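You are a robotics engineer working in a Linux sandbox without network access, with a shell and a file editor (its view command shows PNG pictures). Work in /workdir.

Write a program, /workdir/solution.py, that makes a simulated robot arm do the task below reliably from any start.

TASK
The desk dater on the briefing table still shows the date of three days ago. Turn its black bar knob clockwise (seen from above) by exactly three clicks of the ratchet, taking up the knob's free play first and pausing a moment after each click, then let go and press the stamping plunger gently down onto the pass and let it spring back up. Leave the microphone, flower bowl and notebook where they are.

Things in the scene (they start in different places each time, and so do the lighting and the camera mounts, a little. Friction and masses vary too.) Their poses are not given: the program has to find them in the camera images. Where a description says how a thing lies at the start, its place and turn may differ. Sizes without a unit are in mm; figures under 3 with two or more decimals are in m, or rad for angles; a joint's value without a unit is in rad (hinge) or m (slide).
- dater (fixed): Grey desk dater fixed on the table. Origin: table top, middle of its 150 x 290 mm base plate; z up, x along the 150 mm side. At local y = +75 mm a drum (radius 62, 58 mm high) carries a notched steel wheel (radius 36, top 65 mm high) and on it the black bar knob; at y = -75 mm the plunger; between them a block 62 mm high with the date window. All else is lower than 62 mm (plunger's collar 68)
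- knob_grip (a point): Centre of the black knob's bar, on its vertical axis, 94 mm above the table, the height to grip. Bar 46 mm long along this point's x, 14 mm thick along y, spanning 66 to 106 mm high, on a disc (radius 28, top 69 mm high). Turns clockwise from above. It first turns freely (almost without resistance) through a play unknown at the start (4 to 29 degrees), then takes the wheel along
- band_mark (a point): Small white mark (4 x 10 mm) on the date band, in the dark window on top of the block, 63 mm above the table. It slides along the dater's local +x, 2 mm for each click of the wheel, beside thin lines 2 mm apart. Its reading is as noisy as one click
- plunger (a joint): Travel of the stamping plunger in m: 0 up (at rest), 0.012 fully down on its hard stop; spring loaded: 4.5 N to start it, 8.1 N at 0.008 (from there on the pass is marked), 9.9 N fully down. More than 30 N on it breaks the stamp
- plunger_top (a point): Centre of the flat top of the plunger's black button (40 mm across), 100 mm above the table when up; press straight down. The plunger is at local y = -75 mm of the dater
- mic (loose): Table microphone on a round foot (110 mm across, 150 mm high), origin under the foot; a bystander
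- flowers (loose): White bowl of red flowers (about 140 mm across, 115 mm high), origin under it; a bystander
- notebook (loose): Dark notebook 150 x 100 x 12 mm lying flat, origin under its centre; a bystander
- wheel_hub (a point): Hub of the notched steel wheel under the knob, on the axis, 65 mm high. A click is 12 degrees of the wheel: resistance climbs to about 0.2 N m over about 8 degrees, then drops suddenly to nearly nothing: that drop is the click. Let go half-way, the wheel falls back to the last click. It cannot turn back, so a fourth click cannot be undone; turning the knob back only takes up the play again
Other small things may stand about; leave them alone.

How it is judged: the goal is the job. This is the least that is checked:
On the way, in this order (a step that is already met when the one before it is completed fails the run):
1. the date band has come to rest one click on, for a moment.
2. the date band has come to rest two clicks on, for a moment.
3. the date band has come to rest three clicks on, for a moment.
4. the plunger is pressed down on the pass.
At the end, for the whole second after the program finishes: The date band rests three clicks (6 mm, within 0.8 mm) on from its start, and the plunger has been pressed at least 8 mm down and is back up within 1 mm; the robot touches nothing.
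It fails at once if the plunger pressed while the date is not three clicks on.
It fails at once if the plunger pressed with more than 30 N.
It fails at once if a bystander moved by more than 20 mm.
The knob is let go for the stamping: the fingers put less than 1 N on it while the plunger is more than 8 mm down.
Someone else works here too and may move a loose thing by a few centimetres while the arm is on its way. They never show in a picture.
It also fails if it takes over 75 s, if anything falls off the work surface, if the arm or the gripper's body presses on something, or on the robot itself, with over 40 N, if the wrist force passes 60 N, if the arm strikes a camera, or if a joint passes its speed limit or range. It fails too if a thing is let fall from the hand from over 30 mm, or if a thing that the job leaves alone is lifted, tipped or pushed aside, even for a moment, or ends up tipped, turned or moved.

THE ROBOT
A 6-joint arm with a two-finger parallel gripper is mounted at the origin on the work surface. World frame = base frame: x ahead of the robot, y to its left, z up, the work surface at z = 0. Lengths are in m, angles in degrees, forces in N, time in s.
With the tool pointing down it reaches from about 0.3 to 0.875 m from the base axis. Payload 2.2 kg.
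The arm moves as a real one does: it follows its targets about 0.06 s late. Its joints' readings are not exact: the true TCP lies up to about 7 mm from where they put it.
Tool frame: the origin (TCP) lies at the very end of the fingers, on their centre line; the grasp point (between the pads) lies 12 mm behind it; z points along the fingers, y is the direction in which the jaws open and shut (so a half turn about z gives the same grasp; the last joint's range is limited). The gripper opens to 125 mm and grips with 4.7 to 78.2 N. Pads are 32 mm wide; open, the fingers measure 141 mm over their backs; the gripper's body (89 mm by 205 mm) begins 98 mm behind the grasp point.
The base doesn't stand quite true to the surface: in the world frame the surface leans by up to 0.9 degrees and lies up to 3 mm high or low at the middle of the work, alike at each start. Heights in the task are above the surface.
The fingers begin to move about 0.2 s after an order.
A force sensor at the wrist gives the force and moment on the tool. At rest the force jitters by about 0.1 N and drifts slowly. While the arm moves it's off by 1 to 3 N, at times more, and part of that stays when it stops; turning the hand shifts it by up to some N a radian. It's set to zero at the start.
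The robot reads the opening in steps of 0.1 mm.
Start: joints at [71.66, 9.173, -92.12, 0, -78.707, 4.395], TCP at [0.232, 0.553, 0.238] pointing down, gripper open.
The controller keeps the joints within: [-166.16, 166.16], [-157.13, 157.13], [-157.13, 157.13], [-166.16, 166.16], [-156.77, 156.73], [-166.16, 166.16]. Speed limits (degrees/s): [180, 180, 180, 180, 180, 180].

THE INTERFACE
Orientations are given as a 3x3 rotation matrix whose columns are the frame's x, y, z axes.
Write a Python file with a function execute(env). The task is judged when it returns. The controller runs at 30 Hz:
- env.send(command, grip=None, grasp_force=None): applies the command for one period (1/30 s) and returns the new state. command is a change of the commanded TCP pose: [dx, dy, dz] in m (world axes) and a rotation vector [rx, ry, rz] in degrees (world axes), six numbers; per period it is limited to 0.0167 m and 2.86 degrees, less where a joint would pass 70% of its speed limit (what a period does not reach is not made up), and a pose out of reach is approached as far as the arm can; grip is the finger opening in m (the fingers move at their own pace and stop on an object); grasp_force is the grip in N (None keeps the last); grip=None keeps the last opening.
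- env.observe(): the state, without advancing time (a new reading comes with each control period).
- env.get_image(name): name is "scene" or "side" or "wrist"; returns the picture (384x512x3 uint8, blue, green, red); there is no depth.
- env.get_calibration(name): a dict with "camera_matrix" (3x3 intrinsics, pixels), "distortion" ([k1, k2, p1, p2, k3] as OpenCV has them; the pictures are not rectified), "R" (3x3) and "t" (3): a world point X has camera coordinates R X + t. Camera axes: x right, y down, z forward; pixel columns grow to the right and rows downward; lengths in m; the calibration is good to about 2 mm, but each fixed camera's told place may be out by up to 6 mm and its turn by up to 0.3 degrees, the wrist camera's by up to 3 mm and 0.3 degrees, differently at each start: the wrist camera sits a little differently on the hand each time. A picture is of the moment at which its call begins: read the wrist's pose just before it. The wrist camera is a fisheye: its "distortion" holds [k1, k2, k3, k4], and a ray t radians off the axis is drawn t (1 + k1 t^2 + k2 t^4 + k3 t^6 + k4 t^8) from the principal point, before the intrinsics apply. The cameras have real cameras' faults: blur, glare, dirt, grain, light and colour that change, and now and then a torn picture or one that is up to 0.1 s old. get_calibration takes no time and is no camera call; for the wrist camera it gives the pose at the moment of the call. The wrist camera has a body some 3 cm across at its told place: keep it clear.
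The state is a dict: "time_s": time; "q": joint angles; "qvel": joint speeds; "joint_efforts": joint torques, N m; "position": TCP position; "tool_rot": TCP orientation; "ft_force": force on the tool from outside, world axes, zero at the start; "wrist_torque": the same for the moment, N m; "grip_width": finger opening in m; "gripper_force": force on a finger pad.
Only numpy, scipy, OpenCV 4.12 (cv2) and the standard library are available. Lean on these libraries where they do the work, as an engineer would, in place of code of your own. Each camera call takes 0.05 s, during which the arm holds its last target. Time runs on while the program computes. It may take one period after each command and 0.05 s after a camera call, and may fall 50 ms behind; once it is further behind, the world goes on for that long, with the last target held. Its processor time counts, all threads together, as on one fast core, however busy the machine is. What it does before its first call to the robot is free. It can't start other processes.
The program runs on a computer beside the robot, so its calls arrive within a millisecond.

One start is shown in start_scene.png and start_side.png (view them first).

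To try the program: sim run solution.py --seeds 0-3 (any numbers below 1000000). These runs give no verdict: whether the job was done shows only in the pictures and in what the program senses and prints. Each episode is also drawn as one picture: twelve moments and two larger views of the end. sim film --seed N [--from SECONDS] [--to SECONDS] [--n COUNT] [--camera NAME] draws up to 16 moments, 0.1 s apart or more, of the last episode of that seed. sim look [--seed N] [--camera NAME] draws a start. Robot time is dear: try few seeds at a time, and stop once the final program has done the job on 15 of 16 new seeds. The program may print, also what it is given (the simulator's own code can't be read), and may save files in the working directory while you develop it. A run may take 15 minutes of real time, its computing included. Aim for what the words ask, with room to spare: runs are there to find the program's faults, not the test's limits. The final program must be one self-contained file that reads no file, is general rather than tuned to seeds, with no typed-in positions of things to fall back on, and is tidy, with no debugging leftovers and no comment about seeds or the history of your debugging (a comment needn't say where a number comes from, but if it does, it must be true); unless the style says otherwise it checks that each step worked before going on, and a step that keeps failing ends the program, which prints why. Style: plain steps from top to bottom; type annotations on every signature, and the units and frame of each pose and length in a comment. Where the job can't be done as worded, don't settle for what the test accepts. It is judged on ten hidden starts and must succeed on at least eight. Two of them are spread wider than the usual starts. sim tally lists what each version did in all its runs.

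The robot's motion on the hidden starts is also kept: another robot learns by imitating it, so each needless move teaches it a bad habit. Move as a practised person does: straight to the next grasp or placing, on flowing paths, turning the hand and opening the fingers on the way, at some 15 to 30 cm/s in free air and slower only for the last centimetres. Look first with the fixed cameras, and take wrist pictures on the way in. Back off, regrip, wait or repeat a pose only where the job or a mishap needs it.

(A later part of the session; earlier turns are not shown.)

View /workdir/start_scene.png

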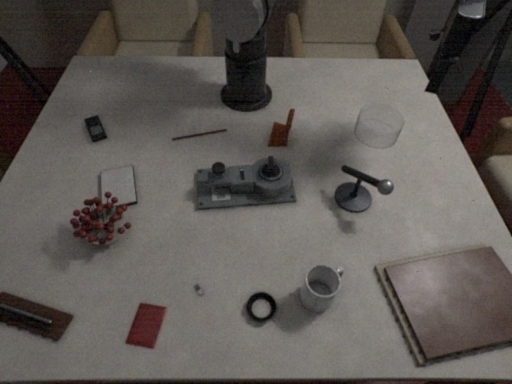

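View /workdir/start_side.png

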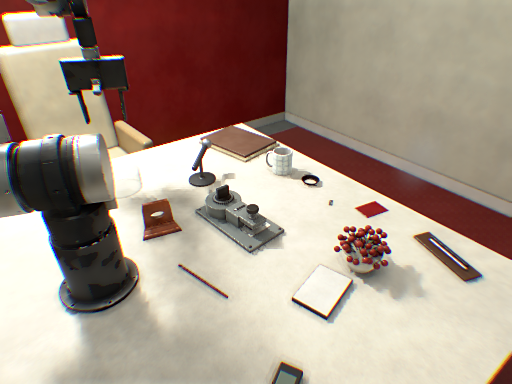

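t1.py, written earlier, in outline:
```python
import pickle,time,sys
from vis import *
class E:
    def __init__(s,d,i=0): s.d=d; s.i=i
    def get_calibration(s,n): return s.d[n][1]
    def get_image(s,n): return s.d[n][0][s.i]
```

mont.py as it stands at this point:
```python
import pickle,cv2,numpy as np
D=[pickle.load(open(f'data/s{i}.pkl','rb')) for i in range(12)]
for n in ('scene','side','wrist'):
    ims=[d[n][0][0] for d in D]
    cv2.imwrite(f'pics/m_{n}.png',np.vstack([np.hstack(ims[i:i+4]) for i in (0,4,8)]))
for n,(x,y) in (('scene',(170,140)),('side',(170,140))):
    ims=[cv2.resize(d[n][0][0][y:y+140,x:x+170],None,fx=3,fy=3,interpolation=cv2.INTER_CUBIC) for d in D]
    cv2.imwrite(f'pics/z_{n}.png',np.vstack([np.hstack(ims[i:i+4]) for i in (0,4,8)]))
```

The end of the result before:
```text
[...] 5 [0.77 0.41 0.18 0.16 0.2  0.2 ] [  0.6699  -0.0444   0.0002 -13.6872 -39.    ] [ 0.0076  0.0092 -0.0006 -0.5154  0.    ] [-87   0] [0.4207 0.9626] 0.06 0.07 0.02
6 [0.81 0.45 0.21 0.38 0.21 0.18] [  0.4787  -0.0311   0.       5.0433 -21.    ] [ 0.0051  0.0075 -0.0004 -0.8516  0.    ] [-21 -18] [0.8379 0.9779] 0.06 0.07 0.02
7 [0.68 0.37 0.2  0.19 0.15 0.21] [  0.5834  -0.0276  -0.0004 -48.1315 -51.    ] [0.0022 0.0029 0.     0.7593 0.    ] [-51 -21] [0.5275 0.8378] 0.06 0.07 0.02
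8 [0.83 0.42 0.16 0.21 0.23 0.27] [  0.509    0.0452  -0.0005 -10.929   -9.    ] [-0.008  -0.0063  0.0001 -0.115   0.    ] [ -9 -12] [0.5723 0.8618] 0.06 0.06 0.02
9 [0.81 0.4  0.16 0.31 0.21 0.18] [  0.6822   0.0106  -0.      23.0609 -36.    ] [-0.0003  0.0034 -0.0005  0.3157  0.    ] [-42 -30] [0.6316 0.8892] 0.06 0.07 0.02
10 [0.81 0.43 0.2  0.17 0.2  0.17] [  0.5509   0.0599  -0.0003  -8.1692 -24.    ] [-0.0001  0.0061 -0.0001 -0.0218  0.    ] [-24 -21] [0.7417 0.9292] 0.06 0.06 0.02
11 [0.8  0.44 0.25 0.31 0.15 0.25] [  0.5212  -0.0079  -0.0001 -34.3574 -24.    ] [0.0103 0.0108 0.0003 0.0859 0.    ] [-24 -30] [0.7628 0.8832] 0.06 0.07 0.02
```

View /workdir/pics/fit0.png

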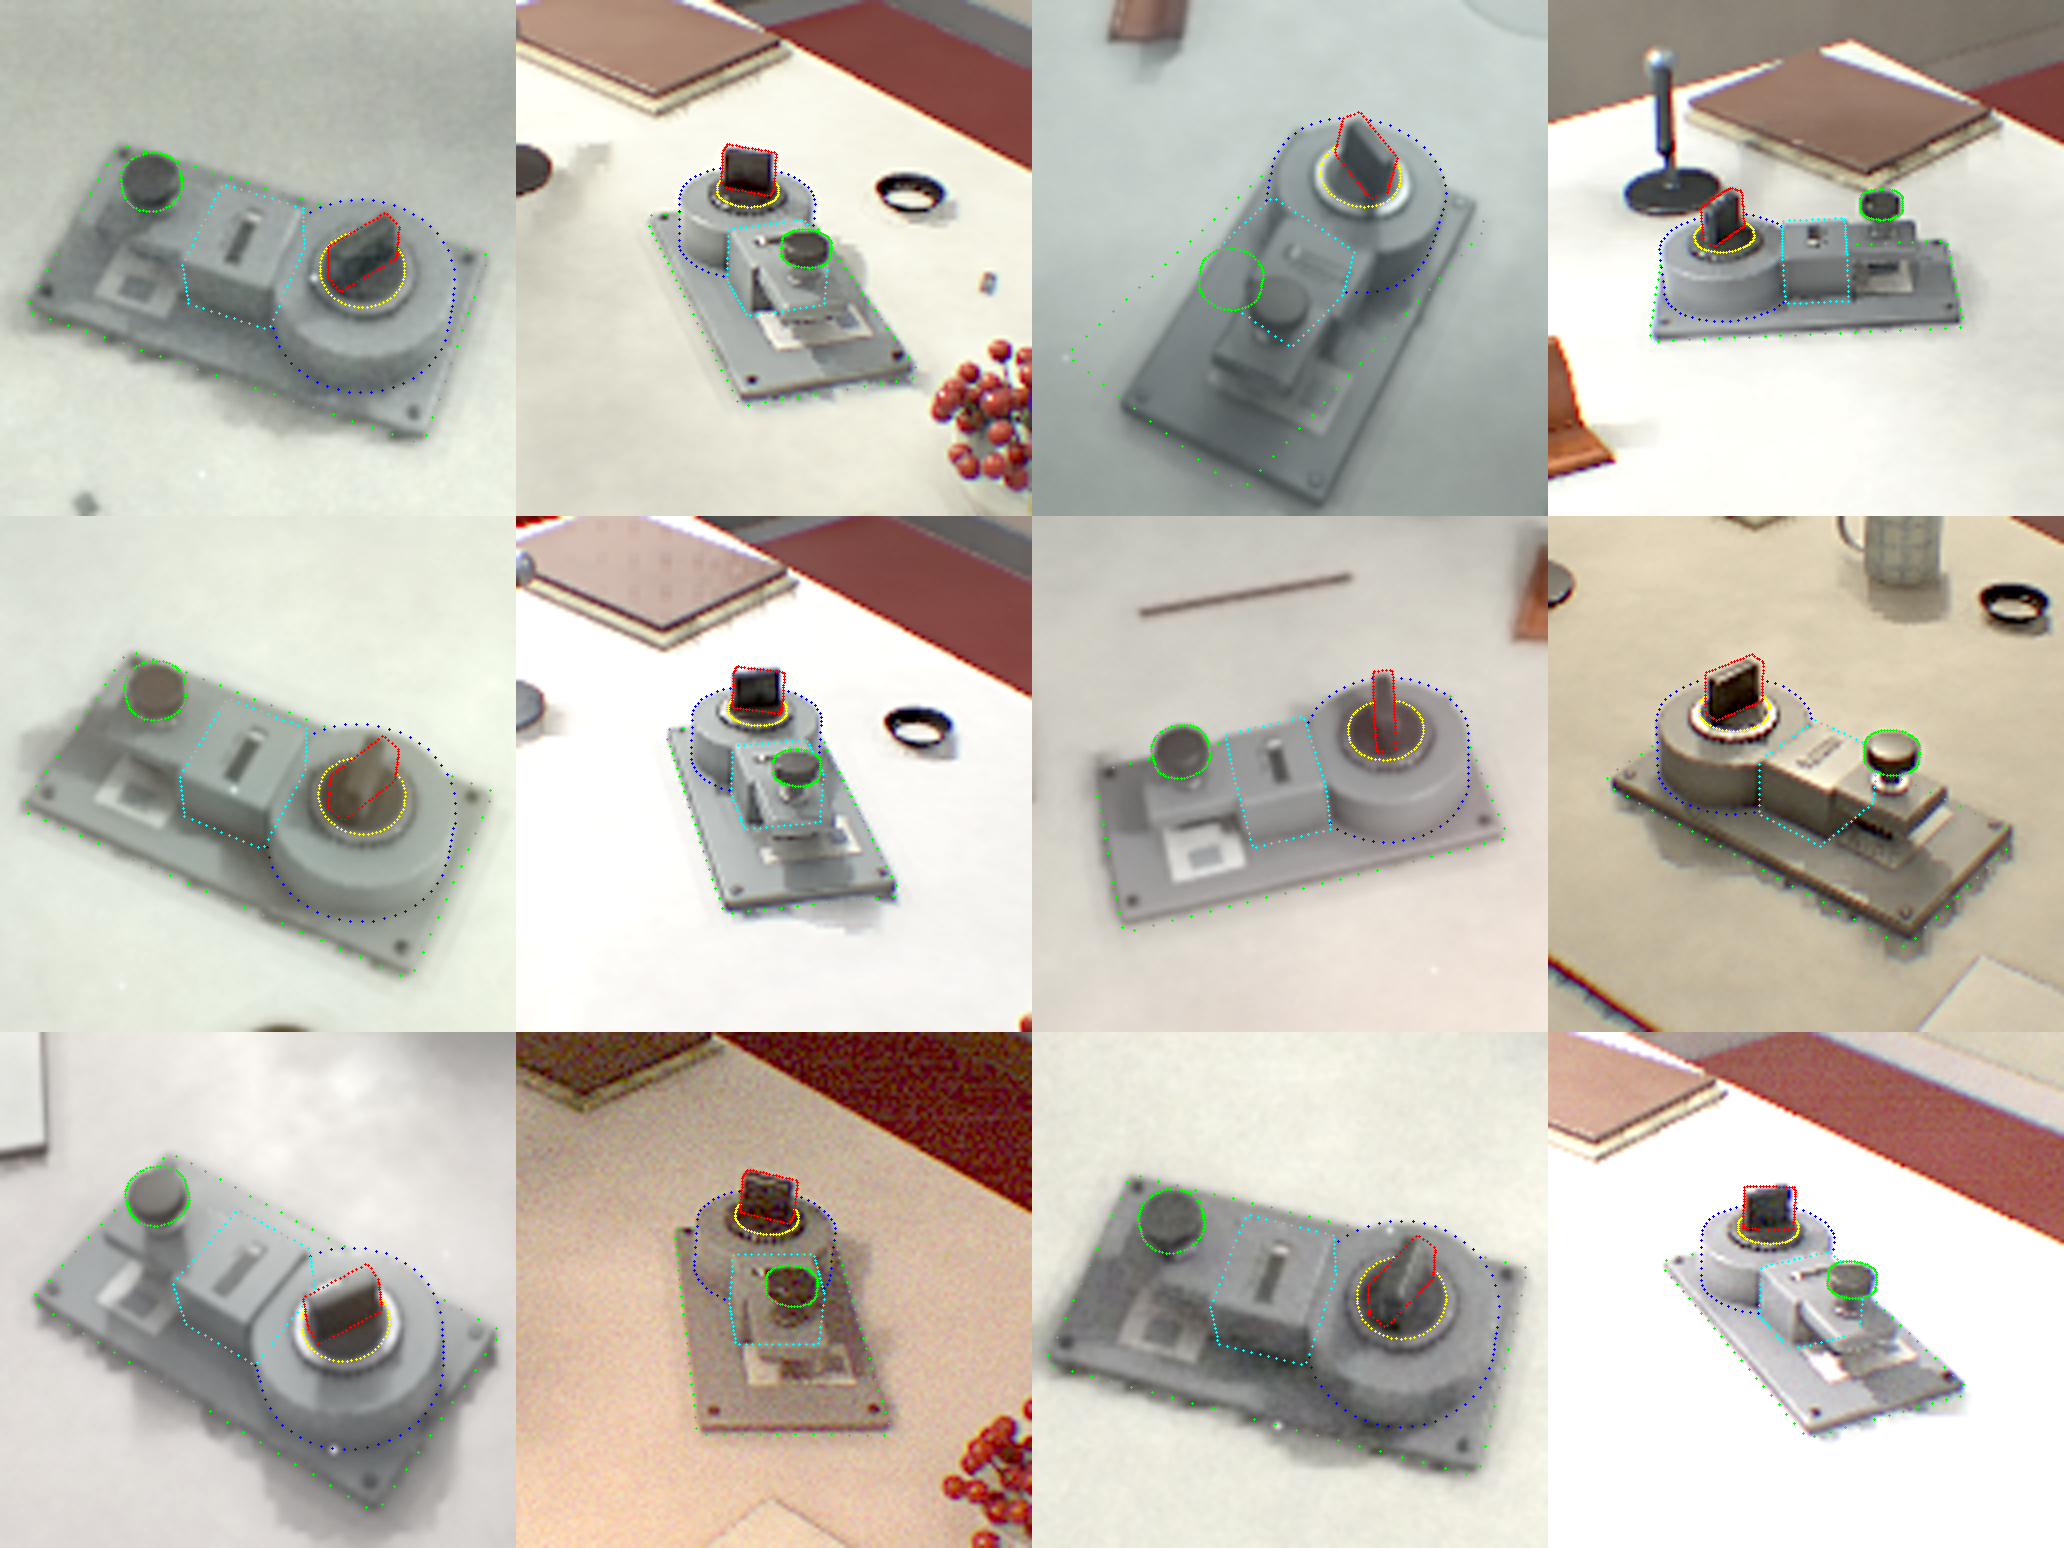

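```bash
cd /workdir; cat vis.py > d1.py; cat >> d1.py <<'E'
import pickle
def execute(env):
    np.set_printoptions(precision=4,suppress=True,linewidth=200)
    V=[View(env,'scene'),View(env,'side')]
    c=plate_candidates(V[:1])[0]
    P=[fit(v,BODY,c+[0,0,0,0,c[3]],(8,5,3,2)) for v in V]
    A=np.arange(-90,90,3)
    a=A[np.array([[match([v],(BAR,),np.r_[p[:4],a]) for a in A] for v,p in zip(V,P)]).sum(0).argmax()]
    pose=np.mean(P,0); pose[4]=a
    s=env.observe(); cur=[s['position'].copy(),Rotation.from_matrix(s['tool_rot'])]
    log=[]
    def move(p,yaw,T,g=None):
        R=Rotation.from_matrix(turn(yaw)@np.diag([1,-1,-1])); d=np.r_[p-cur[0],(R*cur[1].inv()).as_rotvec(degrees=True)]
        u=(1-np.cos(np.linspace(0,np.pi,int(T*30)+1)))/2
        for k in np.diff(u): log.append(env.send(d*k,g))
        cur[:]=p,R
    shots=[]
    for z,T in ((.2,3.),(.16,.4),(.125,.4)):
        move(on_dater(pose,KNOB_Y,z),a,T,0.07)
        for _ in range(5): s=env.send(np.zeros(6)); log.append(s)
        print(s['position']-cur[0],(Rotation.from_matrix(s['tool_rot'])*cur[1].inv()).as_rotvec(degrees=True),s['ft_force'],s['wrist_torque'],s['q'])
        c=env.get_calibration('wrist')
        shots.append({'wrist':([env.get_image('wrist') for _ in range(2)],c),'state':s})
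    pickle.dump((pose,shots,log),open('data/w_%.5f.pkl'%V[0].tvec[0],'wb'))
E
sim run d1.py --seeds 1-2;  sim run d1.py --seeds 5
cat > t2.py <<'E'
from t1 import *
import glob
out=[]
for f in sorted(glob.glob('data/w_*')):
    pose,shots,log=pickle.load(open(f,'rb')); row=[]
    for sh in shots:
        v=View(E(sh),'wrist'); p=fit(v,BODY,pose,(10,6,3,2),0.005); print(f,p-pose,match([v],BODY,p))
        row.append(draw(v,p,c=on_dater(p,0.04,.07)))
    out.append(np.hstack(row+[cv2.copyMakeBorder(v.picture,66,66,2,2,0)]))
cv2.imwrite('pics/w.png',np.vstack(out))
E
python3 t2.py
```

View /workdir/pics/w.png

```text
seed 1: ran (6.07 s, 0.07 s of it while the program computed)
  peaks (forces smoothed over 0.04 s; joint_speed as a share of its limit): {'wrist_N': 2.61, 'joint_speed': 0.12}
  printed:
    [0.0025 0.0046 0.0057] [ 0.1509 -0.5835  0.045 ] [-0.3746  0.1101 -0.0416] [-0.0227  0.0165  0.0015] [  31.8173    2.0411 -103.3921   -0.1864  -73.9914    7.8228]
    [0.0021 0.0045 0.0045] [ 0.1213 -0.5122  0.044 ] [0.1079 0.4759 0.5987] [ 0.0293 -0.0432 -0.0032] [  31.8206    3.8872 -106.0133   -0.1779  -69.6003    7.8379]
    [0.0021 0.0046 0.0047] [ 0.1347 -0.5321  0.0417] [0.3893 0.3418 0.7722] [ 0.0314 -0.0693 -0.0056] [  31.8202    5.7912 -107.9273   -0.182   -65.7583    7.8525]
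seed 2: ran (6.07 s, 0.07 s of it while the program computed)
  peaks (forces smoothed over 0.04 s; joint_speed as a share of its limit): {'wrist_N': 2.68, 'joint_speed': 0.19}
  printed:
    [0.0023 0.0049 0.0055] [-0.4863 -0.3222  0.0412] [-0.1173  0.129   0.2549] [ 0.0125 -0.0145 -0.0075] [ 13.4565  19.0674 -84.0124  -0.5629 -76.7205  61.5436]
    [0.0019 0.0046 0.0045] [-0.5391 -0.2475  0.0543] [0.3304 0.3089 0.8784] [ 0.0027 -0.0565  0.0158] [ 13.4534  20.6061 -86.5494  -0.6093 -72.7299  61.5794]
    [0.0021 0.0046 0.0047] [-0.5222 -0.2855  0.05  ] [0.4806 0.0079 1.1217] [-0.0056 -0.0818  0.0067] [ 13.4502  22.1891 -88.386   -0.614  -69.2696  61.6168]
seed 1 drawn, picture: /workdir/pics/film_14_1.png
seed 2 drawn, picture: /workdir/pics/film_14_2.png
2 run
seed 5: ran (6.07 s, 0.07 s of it while the program computed)
  peaks (forces smoothed over 0.04 s; joint_speed as a share of its limit): {'wrist_N': 2.7, 'joint_speed': 0.21}
  printed:
    [0.0023 0.0049 0.0055] [-0.1219 -0.5741  0.0552] [0.5338 0.0836 0.2851] [ 0.0044 -0.0314 -0.0045] [  7.0234  22.8567 -79.157   -0.1956 -77.4314  10.0099]
    [0.0019 0.0046 0.0045] [-0.1413 -0.4942  0.047 ] [ 1.1818 -0.0411  0.9096] [-0.0287 -0.0804 -0.0041] [  7.0133  24.304  -81.7199  -0.209  -73.5029  10.0248]
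    [0.0021 0.0047 0.0047] [-0.1357 -0.5353  0.0514] [1.308  0.0052 0.8016] [-0.0325 -0.0947 -0.0178] [  7.0124  25.8073 -83.568   -0.2125 -70.1101  10.0324]
seed 5 drawn, picture: /workdir/pics/film_15_5.png
1 run
data/w_-0.00930.pkl [-0.0023 -0.0005 -0.0019  1.0276  0.    ] 0.8008331656455994
data/w_-0.00930.pkl [-0.0024 -0.0007 -0.0022  0.8437  0.    ] 0.7510167360305786
data/w_-0.00930.pkl [-0.0024 -0.0009 -0.0026  0.9415  0.    ] 0.7368417382240295
data/w_-0.05447.pkl [-0.0061  0.0074 -0.0026  0.8992  0.    ] 0.8109264373779297
data/w_-0.05447.pkl [-0.006   0.0072 -0.0029  0.8241  0.    ] 0.829771876335144
data/w_-0.05447.pkl [-0.0064  0.0073 -0.0043  1.0123  0.    ] 0.746044933795929
data/w_0.00084.pkl [-0.0088 -0.0035 -0.0021  0.7478  0.    ] 0.6896085143089294
data/w_0.00084.pkl [-0.0089 -0.0038 -0.0021  0.6792  0.    ] 0.6821469068527222
data/w_0.00084.pkl [-0.0086 -0.004  -0.0014  0.6931  0.    ] 0.6712574362754822
```

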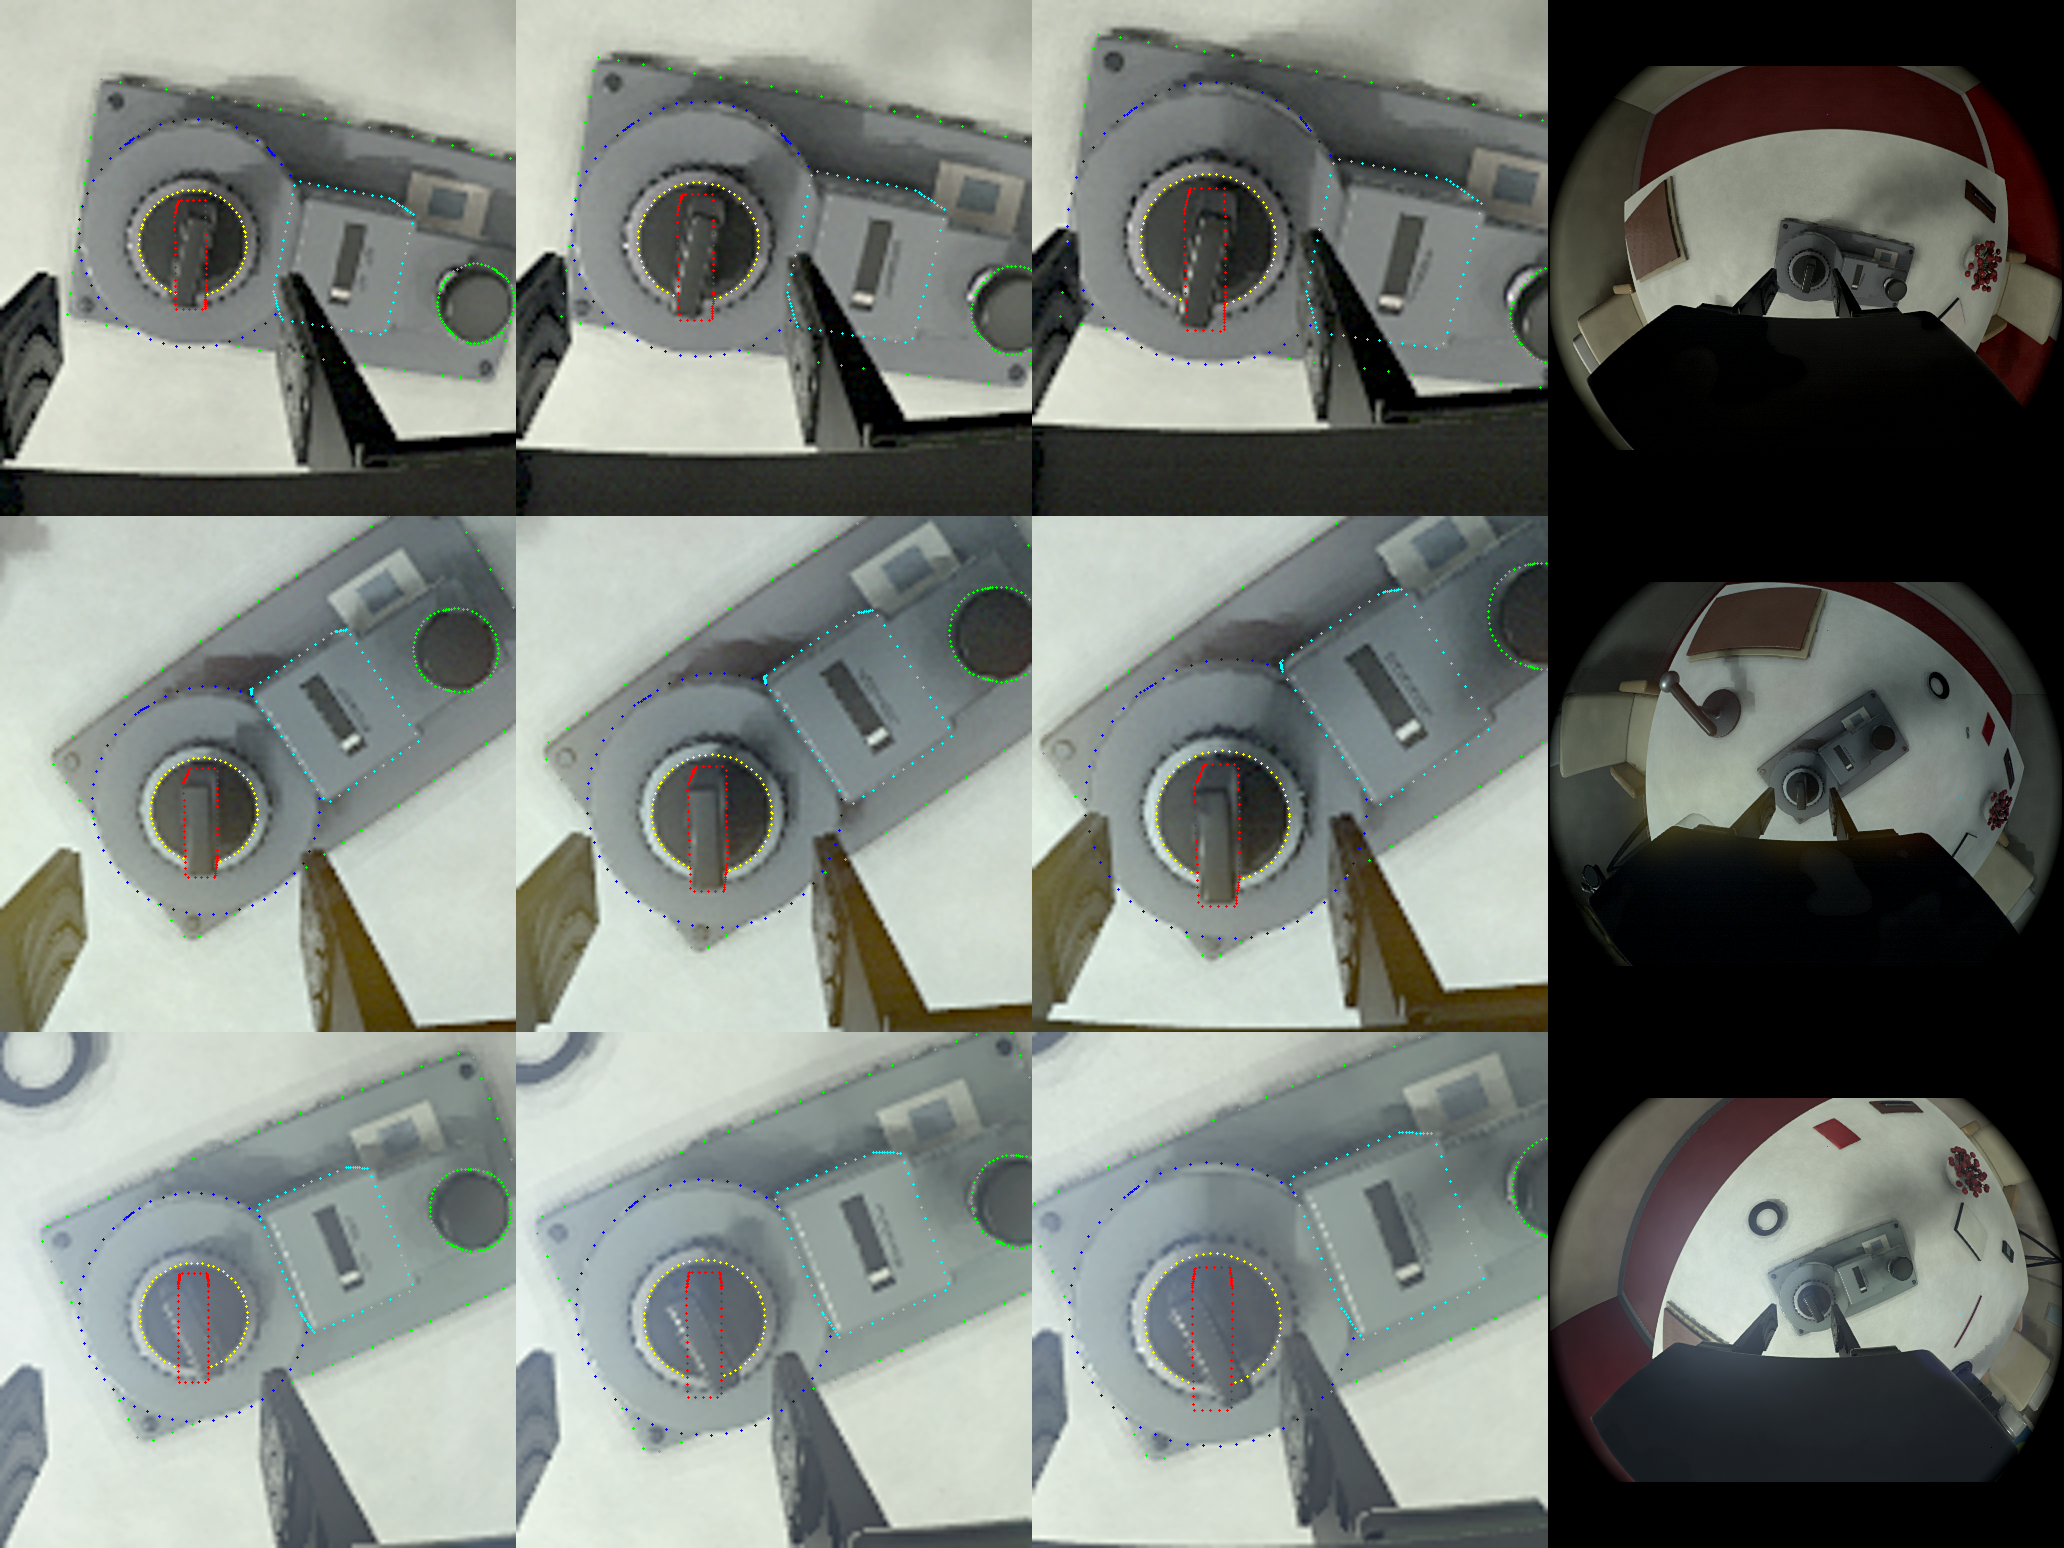

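```bash
cd /workdir; sed -i 's/^DISC = .*/WHEEL = Solid(KNOB_Y, 0.036, 0.0, 0.058, 0.065, False)\n&/' vis.py; cat >> vis.py <<'E'


def bar_misfit(view: View, pose: np.ndarray, yaws: np.ndarray) -> np.ndarray:
    """For each bar yaw (degrees, world): log of the shading that evenly lit faces leave unexplained."""
    fine = 4  # drawing cells per pixel
    swept = view.project(silhouette(view, Solid(KNOB_Y, 0.027, 0.0, BAR.bottom, BAR.top + 0.002, True), pose))
    origin = np.floor(swept.min(axis=0)).astype(int) - 2
    width, height = np.ceil(swept.max(axis=0)).astype(int) + 3 - origin

    def cover(polygon: np.ndarray) -> np.ndarray:
        """Share of each pixel of the patch that a polygon (pixels) covers."""
        canvas = np.zeros((height * fine, width * fine), np.float32)
        cv2.fillConvexPoly(canvas, np.round(((polygon - origin + 0.5) * fine - 0.5) * 16).astype(np.int32), 1.0, shift=4)
        return cv2.GaussianBlur(cv2.resize(canvas, (width, height), interpolation=cv2.INTER_AREA), (0, 0), 0.7).ravel()

    used = cover(swept) > 0.5
    grid = np.stack(np.meshgrid(np.arange(width), np.arange(height)), -1)
    shade = np.log(view.sample(grid + origin)).ravel()[used]
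    behind = [cover(view.project(silhouette(view, solid, pose))) for solid in (DRUM, WHEEL, DISC)]
    columns, rows = grid.reshape(-1, 2).T
    rim = behind[1] - behind[2]
    behind += [rim * columns, rim * rows]
    misfits = []
    for yaw in yaws:
        box = view.project(corners(BAR, np.append(pose[:4], yaw))).astype(np.float32)
        faces = [box[4:]] + [box[[i, (i + 1) % 4, (i + 1) % 4 + 4, i + 4]] for i in range(4)]
        faces = [cover(face) for face in faces if cv2.contourArea(face, oriented=True) < 0]
        clear = 1 - cover(cv2.convexHull(box)[:, 0])
        terms = np.column_stack(faces + [clear, columns, rows] + [clear * part for part in behind])[used]
        misfits.append(np.log(np.var(shade - terms @ np.linalg.lstsq(terms, shade, rcond=None)[0]) + 1e-5))
    return np.array(misfits)
E
cat > t3.py <<'E'
from t1 import *
W={1:'-0.05447',2:'0.00084',5:'-0.00930'}
out=[]
for i in range(12):
  for j in range(3):
    e=E(pickle.load(open(f'data/s{i}.pkl','rb')),j)
    V=[View(e,'scene'),View(e,'side')]
    c=plate_candidates(V[:1])[0]
    P=[fit(v,BODY,c+[0,0,0,0,c[3]],(8,5,3,2)) for v in V]
    if i in W:
        v=View(E(pickle.load(open(f'data/w_{W[i]}.pkl','rb'))[1][j]),'wrist'); V.append(v);P.append(fit(v,BODY,np.mean(P,0),(10,6,3,2),0.005))
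    A=np.arange(-90,90,3);t=time.time()
    M=np.array([bar_misfit(v,p,A) for v,p in zip(V,P)]);t=time.time()-t
    a=A[M.sum(0).argmin()]
    for p in P:p[4]=a
    P2=[fit(v,(DISC,BAR),p,(2,1.5)) for v,p in zip(V,P)]
    M2=np.array([bar_misfit(v,p,A) for v,p in zip(V,P2)])
    print(i,c[3],P[0][3].round(),[round(match([v],BODY,p),2) for v,p in zip(V,P)],a,A[M.argmin(1)],np.median(M,1)-M.min(1),A[M2.sum(0).argmin()],A[M2.argmin(1)],'%.2f'%t)
  out.append(np.vstack([draw(V[0],P[0],8,20,on_dater(P[0],KNOB_Y,.08),d) for d in (0,1)]))
cv2.imwrite('pics/bar.png',np.vstack([np.hstack(out[:6]),np.hstack(out[6:])]))
log=pickle.load(open(f'data/w_{W[1]}.pkl','rb'))[2]
for s in log[:12]+log[12:85:6]+log[85:96]: print('%.2f'%s['time_s'],s['position'],s['ft_force'],s['wrist_torque'],s['grip_width'])
E
OPENBLAS_NUM_THREADS=1 python3 t3.py
```

View /workdir/pics/bar.png

```text
0 -20.0 -19.0 [0.72, 0.87] -48 [-48 -42] [0.9128 0.4454] -51 [-51 -45] 0.03
0 -20.0 -19.0 [0.71, 0.87] -51 [-54 -42] [1.039  0.4322] -51 [-54 -48] 0.03
0 -20.0 -19.0 [0.72, 0.87] -51 [-51 -42] [1.0632 0.4445] -51 [-57 -45] 0.03
1 60.0 58.0 [0.72, 0.86, 0.81] 18 [ 9 12 18] [0.4946 0.334  0.4514] 18 [ 9 54 18] 0.04
1 60.0 58.0 [0.72, 0.86, 0.83] 18 [ 9 12 18] [0.5188 0.3135 0.3534] 18 [12 57 18] 0.04
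1 60.0 58.0 [0.72, 0.86, 0.75] 18 [ 9 12 18] [0.5565 0.3267 0.315 ] 18 [12 54 18] 0.04
2 -25.0 -25.0 [0.74, 0.82, 0.69] -42 [-18 -42 -45] [0.8277 0.6755 0.5512] -42 [ -6 -33 -45] 0.04
2 -25.0 -25.0 [0.74, 0.82, 0.69] -42 [-18 -42 -42] [0.8255 0.6597 0.3748] -36 [ -6 -36 -39] 0.04
2 -25.0 -25.0 [0.74, 0.81, 0.68] -42 [-18 -42 -42] [0.8178 0.6377 0.3758] -42 [ -6 -36 -42] 0.05
3 15.0 17.0 [0.76, 0.82] 12 [ 0 21] [0.9876 1.4102] 18 [ 0 18] 0.03
3 15.0 17.0 [0.76, 0.82] 12 [ 3 24] [0.9874 1.3532] 18 [ 0 18] 0.03
3 15.0 17.0 [0.76, 0.82] 12 [ 0 24] [1.0036 1.3935] 15 [ 0 21] 0.03
4 -30.0 -32.0 [0.69, 0.82] -54 [-66 -45] [0.8153 0.6076] -57 [-66 -48] 0.03
4 -30.0 -32.0 [0.69, 0.82] -54 [-69 -45] [0.7938 0.7109] -48 [-66 -45] 0.03
4 -30.0 -32.0 [0.69, 0.8] -54 [-66 -45] [0.8316 0.6614] -57 [-66 -48] 0.03
5 -15.0 -14.0 [0.77, 0.78, 0.81] -12 [-12   9 -15] [0.6779 0.4227 0.4285] -9 [ -9 -45 -18] 0.04
5 -15.0 -14.0 [0.77, 0.78, 0.75] -12 [-12  12 -15] [0.741  0.3953 0.5203] -12 [-12 -45 -15] 0.04
5 -15.0 -14.0 [0.77, 0.79, 0.74] -12 [-12   9 -15] [0.5935 0.445  0.3401] -12 [-12 -60 -15] 0.05
6 0.0 5.0 [0.7, 0.92] -15 [-15 -36] [1.0284 0.6562] -15 [-12 -36] 0.03
6 0.0 5.0 [0.71, 0.91] -15 [-15 -36] [0.9616 0.5915] -9 [ -9 -36] 0.03
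6 0.0 5.0 [0.7, 0.92] -12 [-12 -36] [0.9129 0.5832] -15 [-12 -36] 0.03
7 -45.0 -48.0 [0.76, 0.6] -36 [-48 -36] [0.6599 0.9501] -39 [-36 -33] 0.03
7 -45.0 -48.0 [0.76, 0.6] -39 [-39 -36] [0.6524 0.9048] -39 [-39 -33] 0.03
7 -45.0 -48.0 [0.75, 0.59] -36 [-39 -33] [0.6711 0.8725] -39 [-45 -33] 0.03
8 -10.0 -11.0 [0.8, 0.86] -9 [ -9 -33] [0.8122 0.8533] -9 [ -9 -33] 0.03
8 -10.0 -11.0 [0.8, 0.86] -9 [ -9 -33] [0.8077 0.8301] -9 [ -9 -33] 0.03
8 -10.0 -11.0 [0.8, 0.87] -9 [ -9 -33] [0.8032 0.7958] -9 [ -9 -33] 0.03
9 25.0 23.0 [0.74, 0.88] -21 [-21 -42] [0.9988 0.5937] -30 [-21 -33] 0.03
9 25.0 23.0 [0.74, 0.88] -21 [-21 -42] [0.9726 0.5963] -24 [-21 -42] 0.03
9 25.0 23.0 [0.74, 0.88] -21 [-21 -42] [0.9391 0.586 ] -30 [-21 -42] 0.03
10 -10.0 -8.0 [0.74, 0.87] -24 [-15 -36] [0.7515 1.0487] -24 [-15 -30] 0.03
10 -10.0 -8.0 [0.75, 0.86] -12 [-12 -30] [0.7222 1.0676] -24 [-12 -30] 0.03
10 -10.0 -8.0 [0.74, 0.86] -24 [-15 -30] [0.7485 1.0552] -15 [-15 -30] 0.03
11 -35.0 -34.0 [0.76, 0.84] -27 [ -6 -39] [0.4267 1.0675] -27 [ -6 -36] 0.03
11 -35.0 -34.0 [0.76, 0.78] -36 [ -9 -36] [0.4298 1.0698] -18 [ -6 -36] 0.03
11 -35.0 -34.0 [0.76, 0.8] -30 [ -6 -36] [0.4265 1.0242] -36 [ -6 -36] 0.03
0.21 [0.2295 0.5487 0.2328] [ 0.0567 -0.0238 -0.0164] [-0.0129 -0.0093  0.0135] 0.12500799999999998
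0.24 [0.2295 0.5487 0.2328] [ 0.1338  0.0166 -0.0519] [-0.0172 -0.0018 -0.0112] 0.12500799999999998
0.28 [0.2295 0.5487 0.2329] [ 0.1152  0.0216 -0.3457] [ 0.0107 -0.0123  0.0003] 0.12500799999999998
0.31 [0.2294 0.5487 0.233 ] [-0.1817  0.2203 -0.3232] [-0.0086  0.038  -0.0016] 0.12500799999999998
0.34 [0.2297 0.5487 0.2334] [-0.5297  0.1863 -0.2504] [ 0.0285  0.0562 -0.0028] 0.12500799999999998
0.38 [0.2303 0.5486 0.234 ] [-0.8769  0.2015 -0.6123] [ 0.0262  0.0582 -0.002 ] 0.12500799999999998
0.41 [0.2314 0.5483 0.2349] [-0.2766  0.3339  0.137 ] [0.0298 0.0221 0.0067] 0.121888
0.44 [0.2328 0.5478 0.2357] [-0.29    0.2363  0.1068] [0.0007 0.025  0.0029] 0.11564799999999999
0.47 [0.2343 0.5471 0.2363] [0.0427 0.7818 0.5943] [0.035  0.0063 0.0108] 0.10795199999999999
0.51 [0.2358 0.5461 0.2367] [-0.2378  0.9813  0.7892] [ 0.037   0.0208 -0.0106] 0.09952799999999999
0.54 [0.2373 0.5447 0.2368] [-0.1325  0.9521  0.5426] [ 0.0288  0.025  -0.0036] 0.09068799999999999
0.57 [0.239  0.5429 0.2367] [0.1347 0.8155 0.6334] [ 0.008   0.0233 -0.0037] 0.08163999999999999
0.61 [0.2408 0.541  0.2366] [-0.2113  0.6902 -0.2467] [0.0194 0.0236 0.0023] 0.075816
0.81 [0.2542 0.5259 0.2354] [-0.1477  0.2314  0.1956] [-0.0007  0.0302 -0.0064] 0.07009599999999999
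1.01 [0.2718 0.5051 0.2334] [-0.5046 -0.0154  0.3567] [-0.0169  0.016   0.0145] 0.069992
1.21 [0.293  0.4796 0.2307] [-0.1101  0.3895 -0.6158] [-0.0048  0.0194  0.0142] 0.069992
1.41 [0.3171 0.4505 0.2277] [ 0.3222  0.3589 -0.1481] [-0.0104  0.0146 -0.0101] 0.069992
1.61 [0.343  0.4193 0.2244] [-0.7894  1.4353 -0.7679] [-0.0068  0.0109  0.0078] 0.069992
1.81 [0.3696 0.3871 0.2211] [-0.5107  0.7214  0.6814] [-0.0323  0.0115  0.017 ] 0.069992
2.01 [0.3957 0.3554 0.2177] [-0.118  -0.1691 -0.314 ] [-0.033   0.0143  0.0133] 0.069992
2.21 [0.4203 0.3257 0.2149] [ 0.2883  0.642  -0.4863] [-0.0489  0.0124 -0.0199] 0.069992
2.41 [0.4419 0.2988 0.2119] [-0.0272 -0.5137  0.4388] [-0.043  -0.0044  0.0097] 0.069992
2.61 [0.4598 0.2767 0.2084] [-0.2647 -0.0039  0.5874] [-0.0422  0.0001 -0.0148] 0.069992
2.81 [0.4741 0.2606 0.2068] [-0.2905 -0.3003  0.4175] [-0.0375 -0.0126 -0.0034] 0.069992
3.01 [0.483  0.2502 0.2057] [-0.4927 -0.185  -0.0564] [-0.0534  0.0058  0.0127] 0.069992
3.04 [0.4839 0.2491 0.2056] [-0.1902 -0.502  -0.1485] [-0.0574  0.0039  0.018 ] 0.069992
3.08 [0.4847 0.2481 0.2055] [-0.2348 -0.3624 -0.1236] [-0.0507 -0.008  -0.0108] 0.069992
3.11 [0.4854 0.2474 0.2054] [-0.0831 -0.4162 -0.1159] [-0.0478 -0.0045  0.0039] 0.069992
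3.14 [0.4859 0.2468 0.2053] [-0.141  -0.2307 -0.071 ] [-0.0544  0.0119 -0.0056] 0.069992
3.17 [0.4862 0.2464 0.2053] [-0.0691 -0.307  -0.097 ] [-0.0656 -0.0122 -0.0081] 0.069992
3.21 [0.4864 0.2462 0.2053] [ 0.0622 -0.2807 -0.3084] [-0.0398  0.0085  0.0088] 0.069992
3.24 [0.4864 0.2461 0.2053] [-0.2221 -0.0949  0.0535] [-0.0463 -0.0068  0.0005] 0.069992
3.27 [0.4864 0.2462 0.2053] [-0.3004  0.0641 -0.0551] [-0.0259  0.0201  0.0037] 0.069992
3.31 [0.4863 0.2463 0.2054] [-0.4874  0.3322 -0.0511] [0.0174 0.018  0.0173] 0.069992
3.34 [0.4864 0.2463 0.2054] [-0.3746  0.1101 -0.0416] [-0.0227  0.0165  0.0015] 0.069992
3.48 [0.4864 0.2463 0.2053] [-0.2936  0.0657  0.0536] [-0.0084  0.0102  0.0104] 0.069992
```

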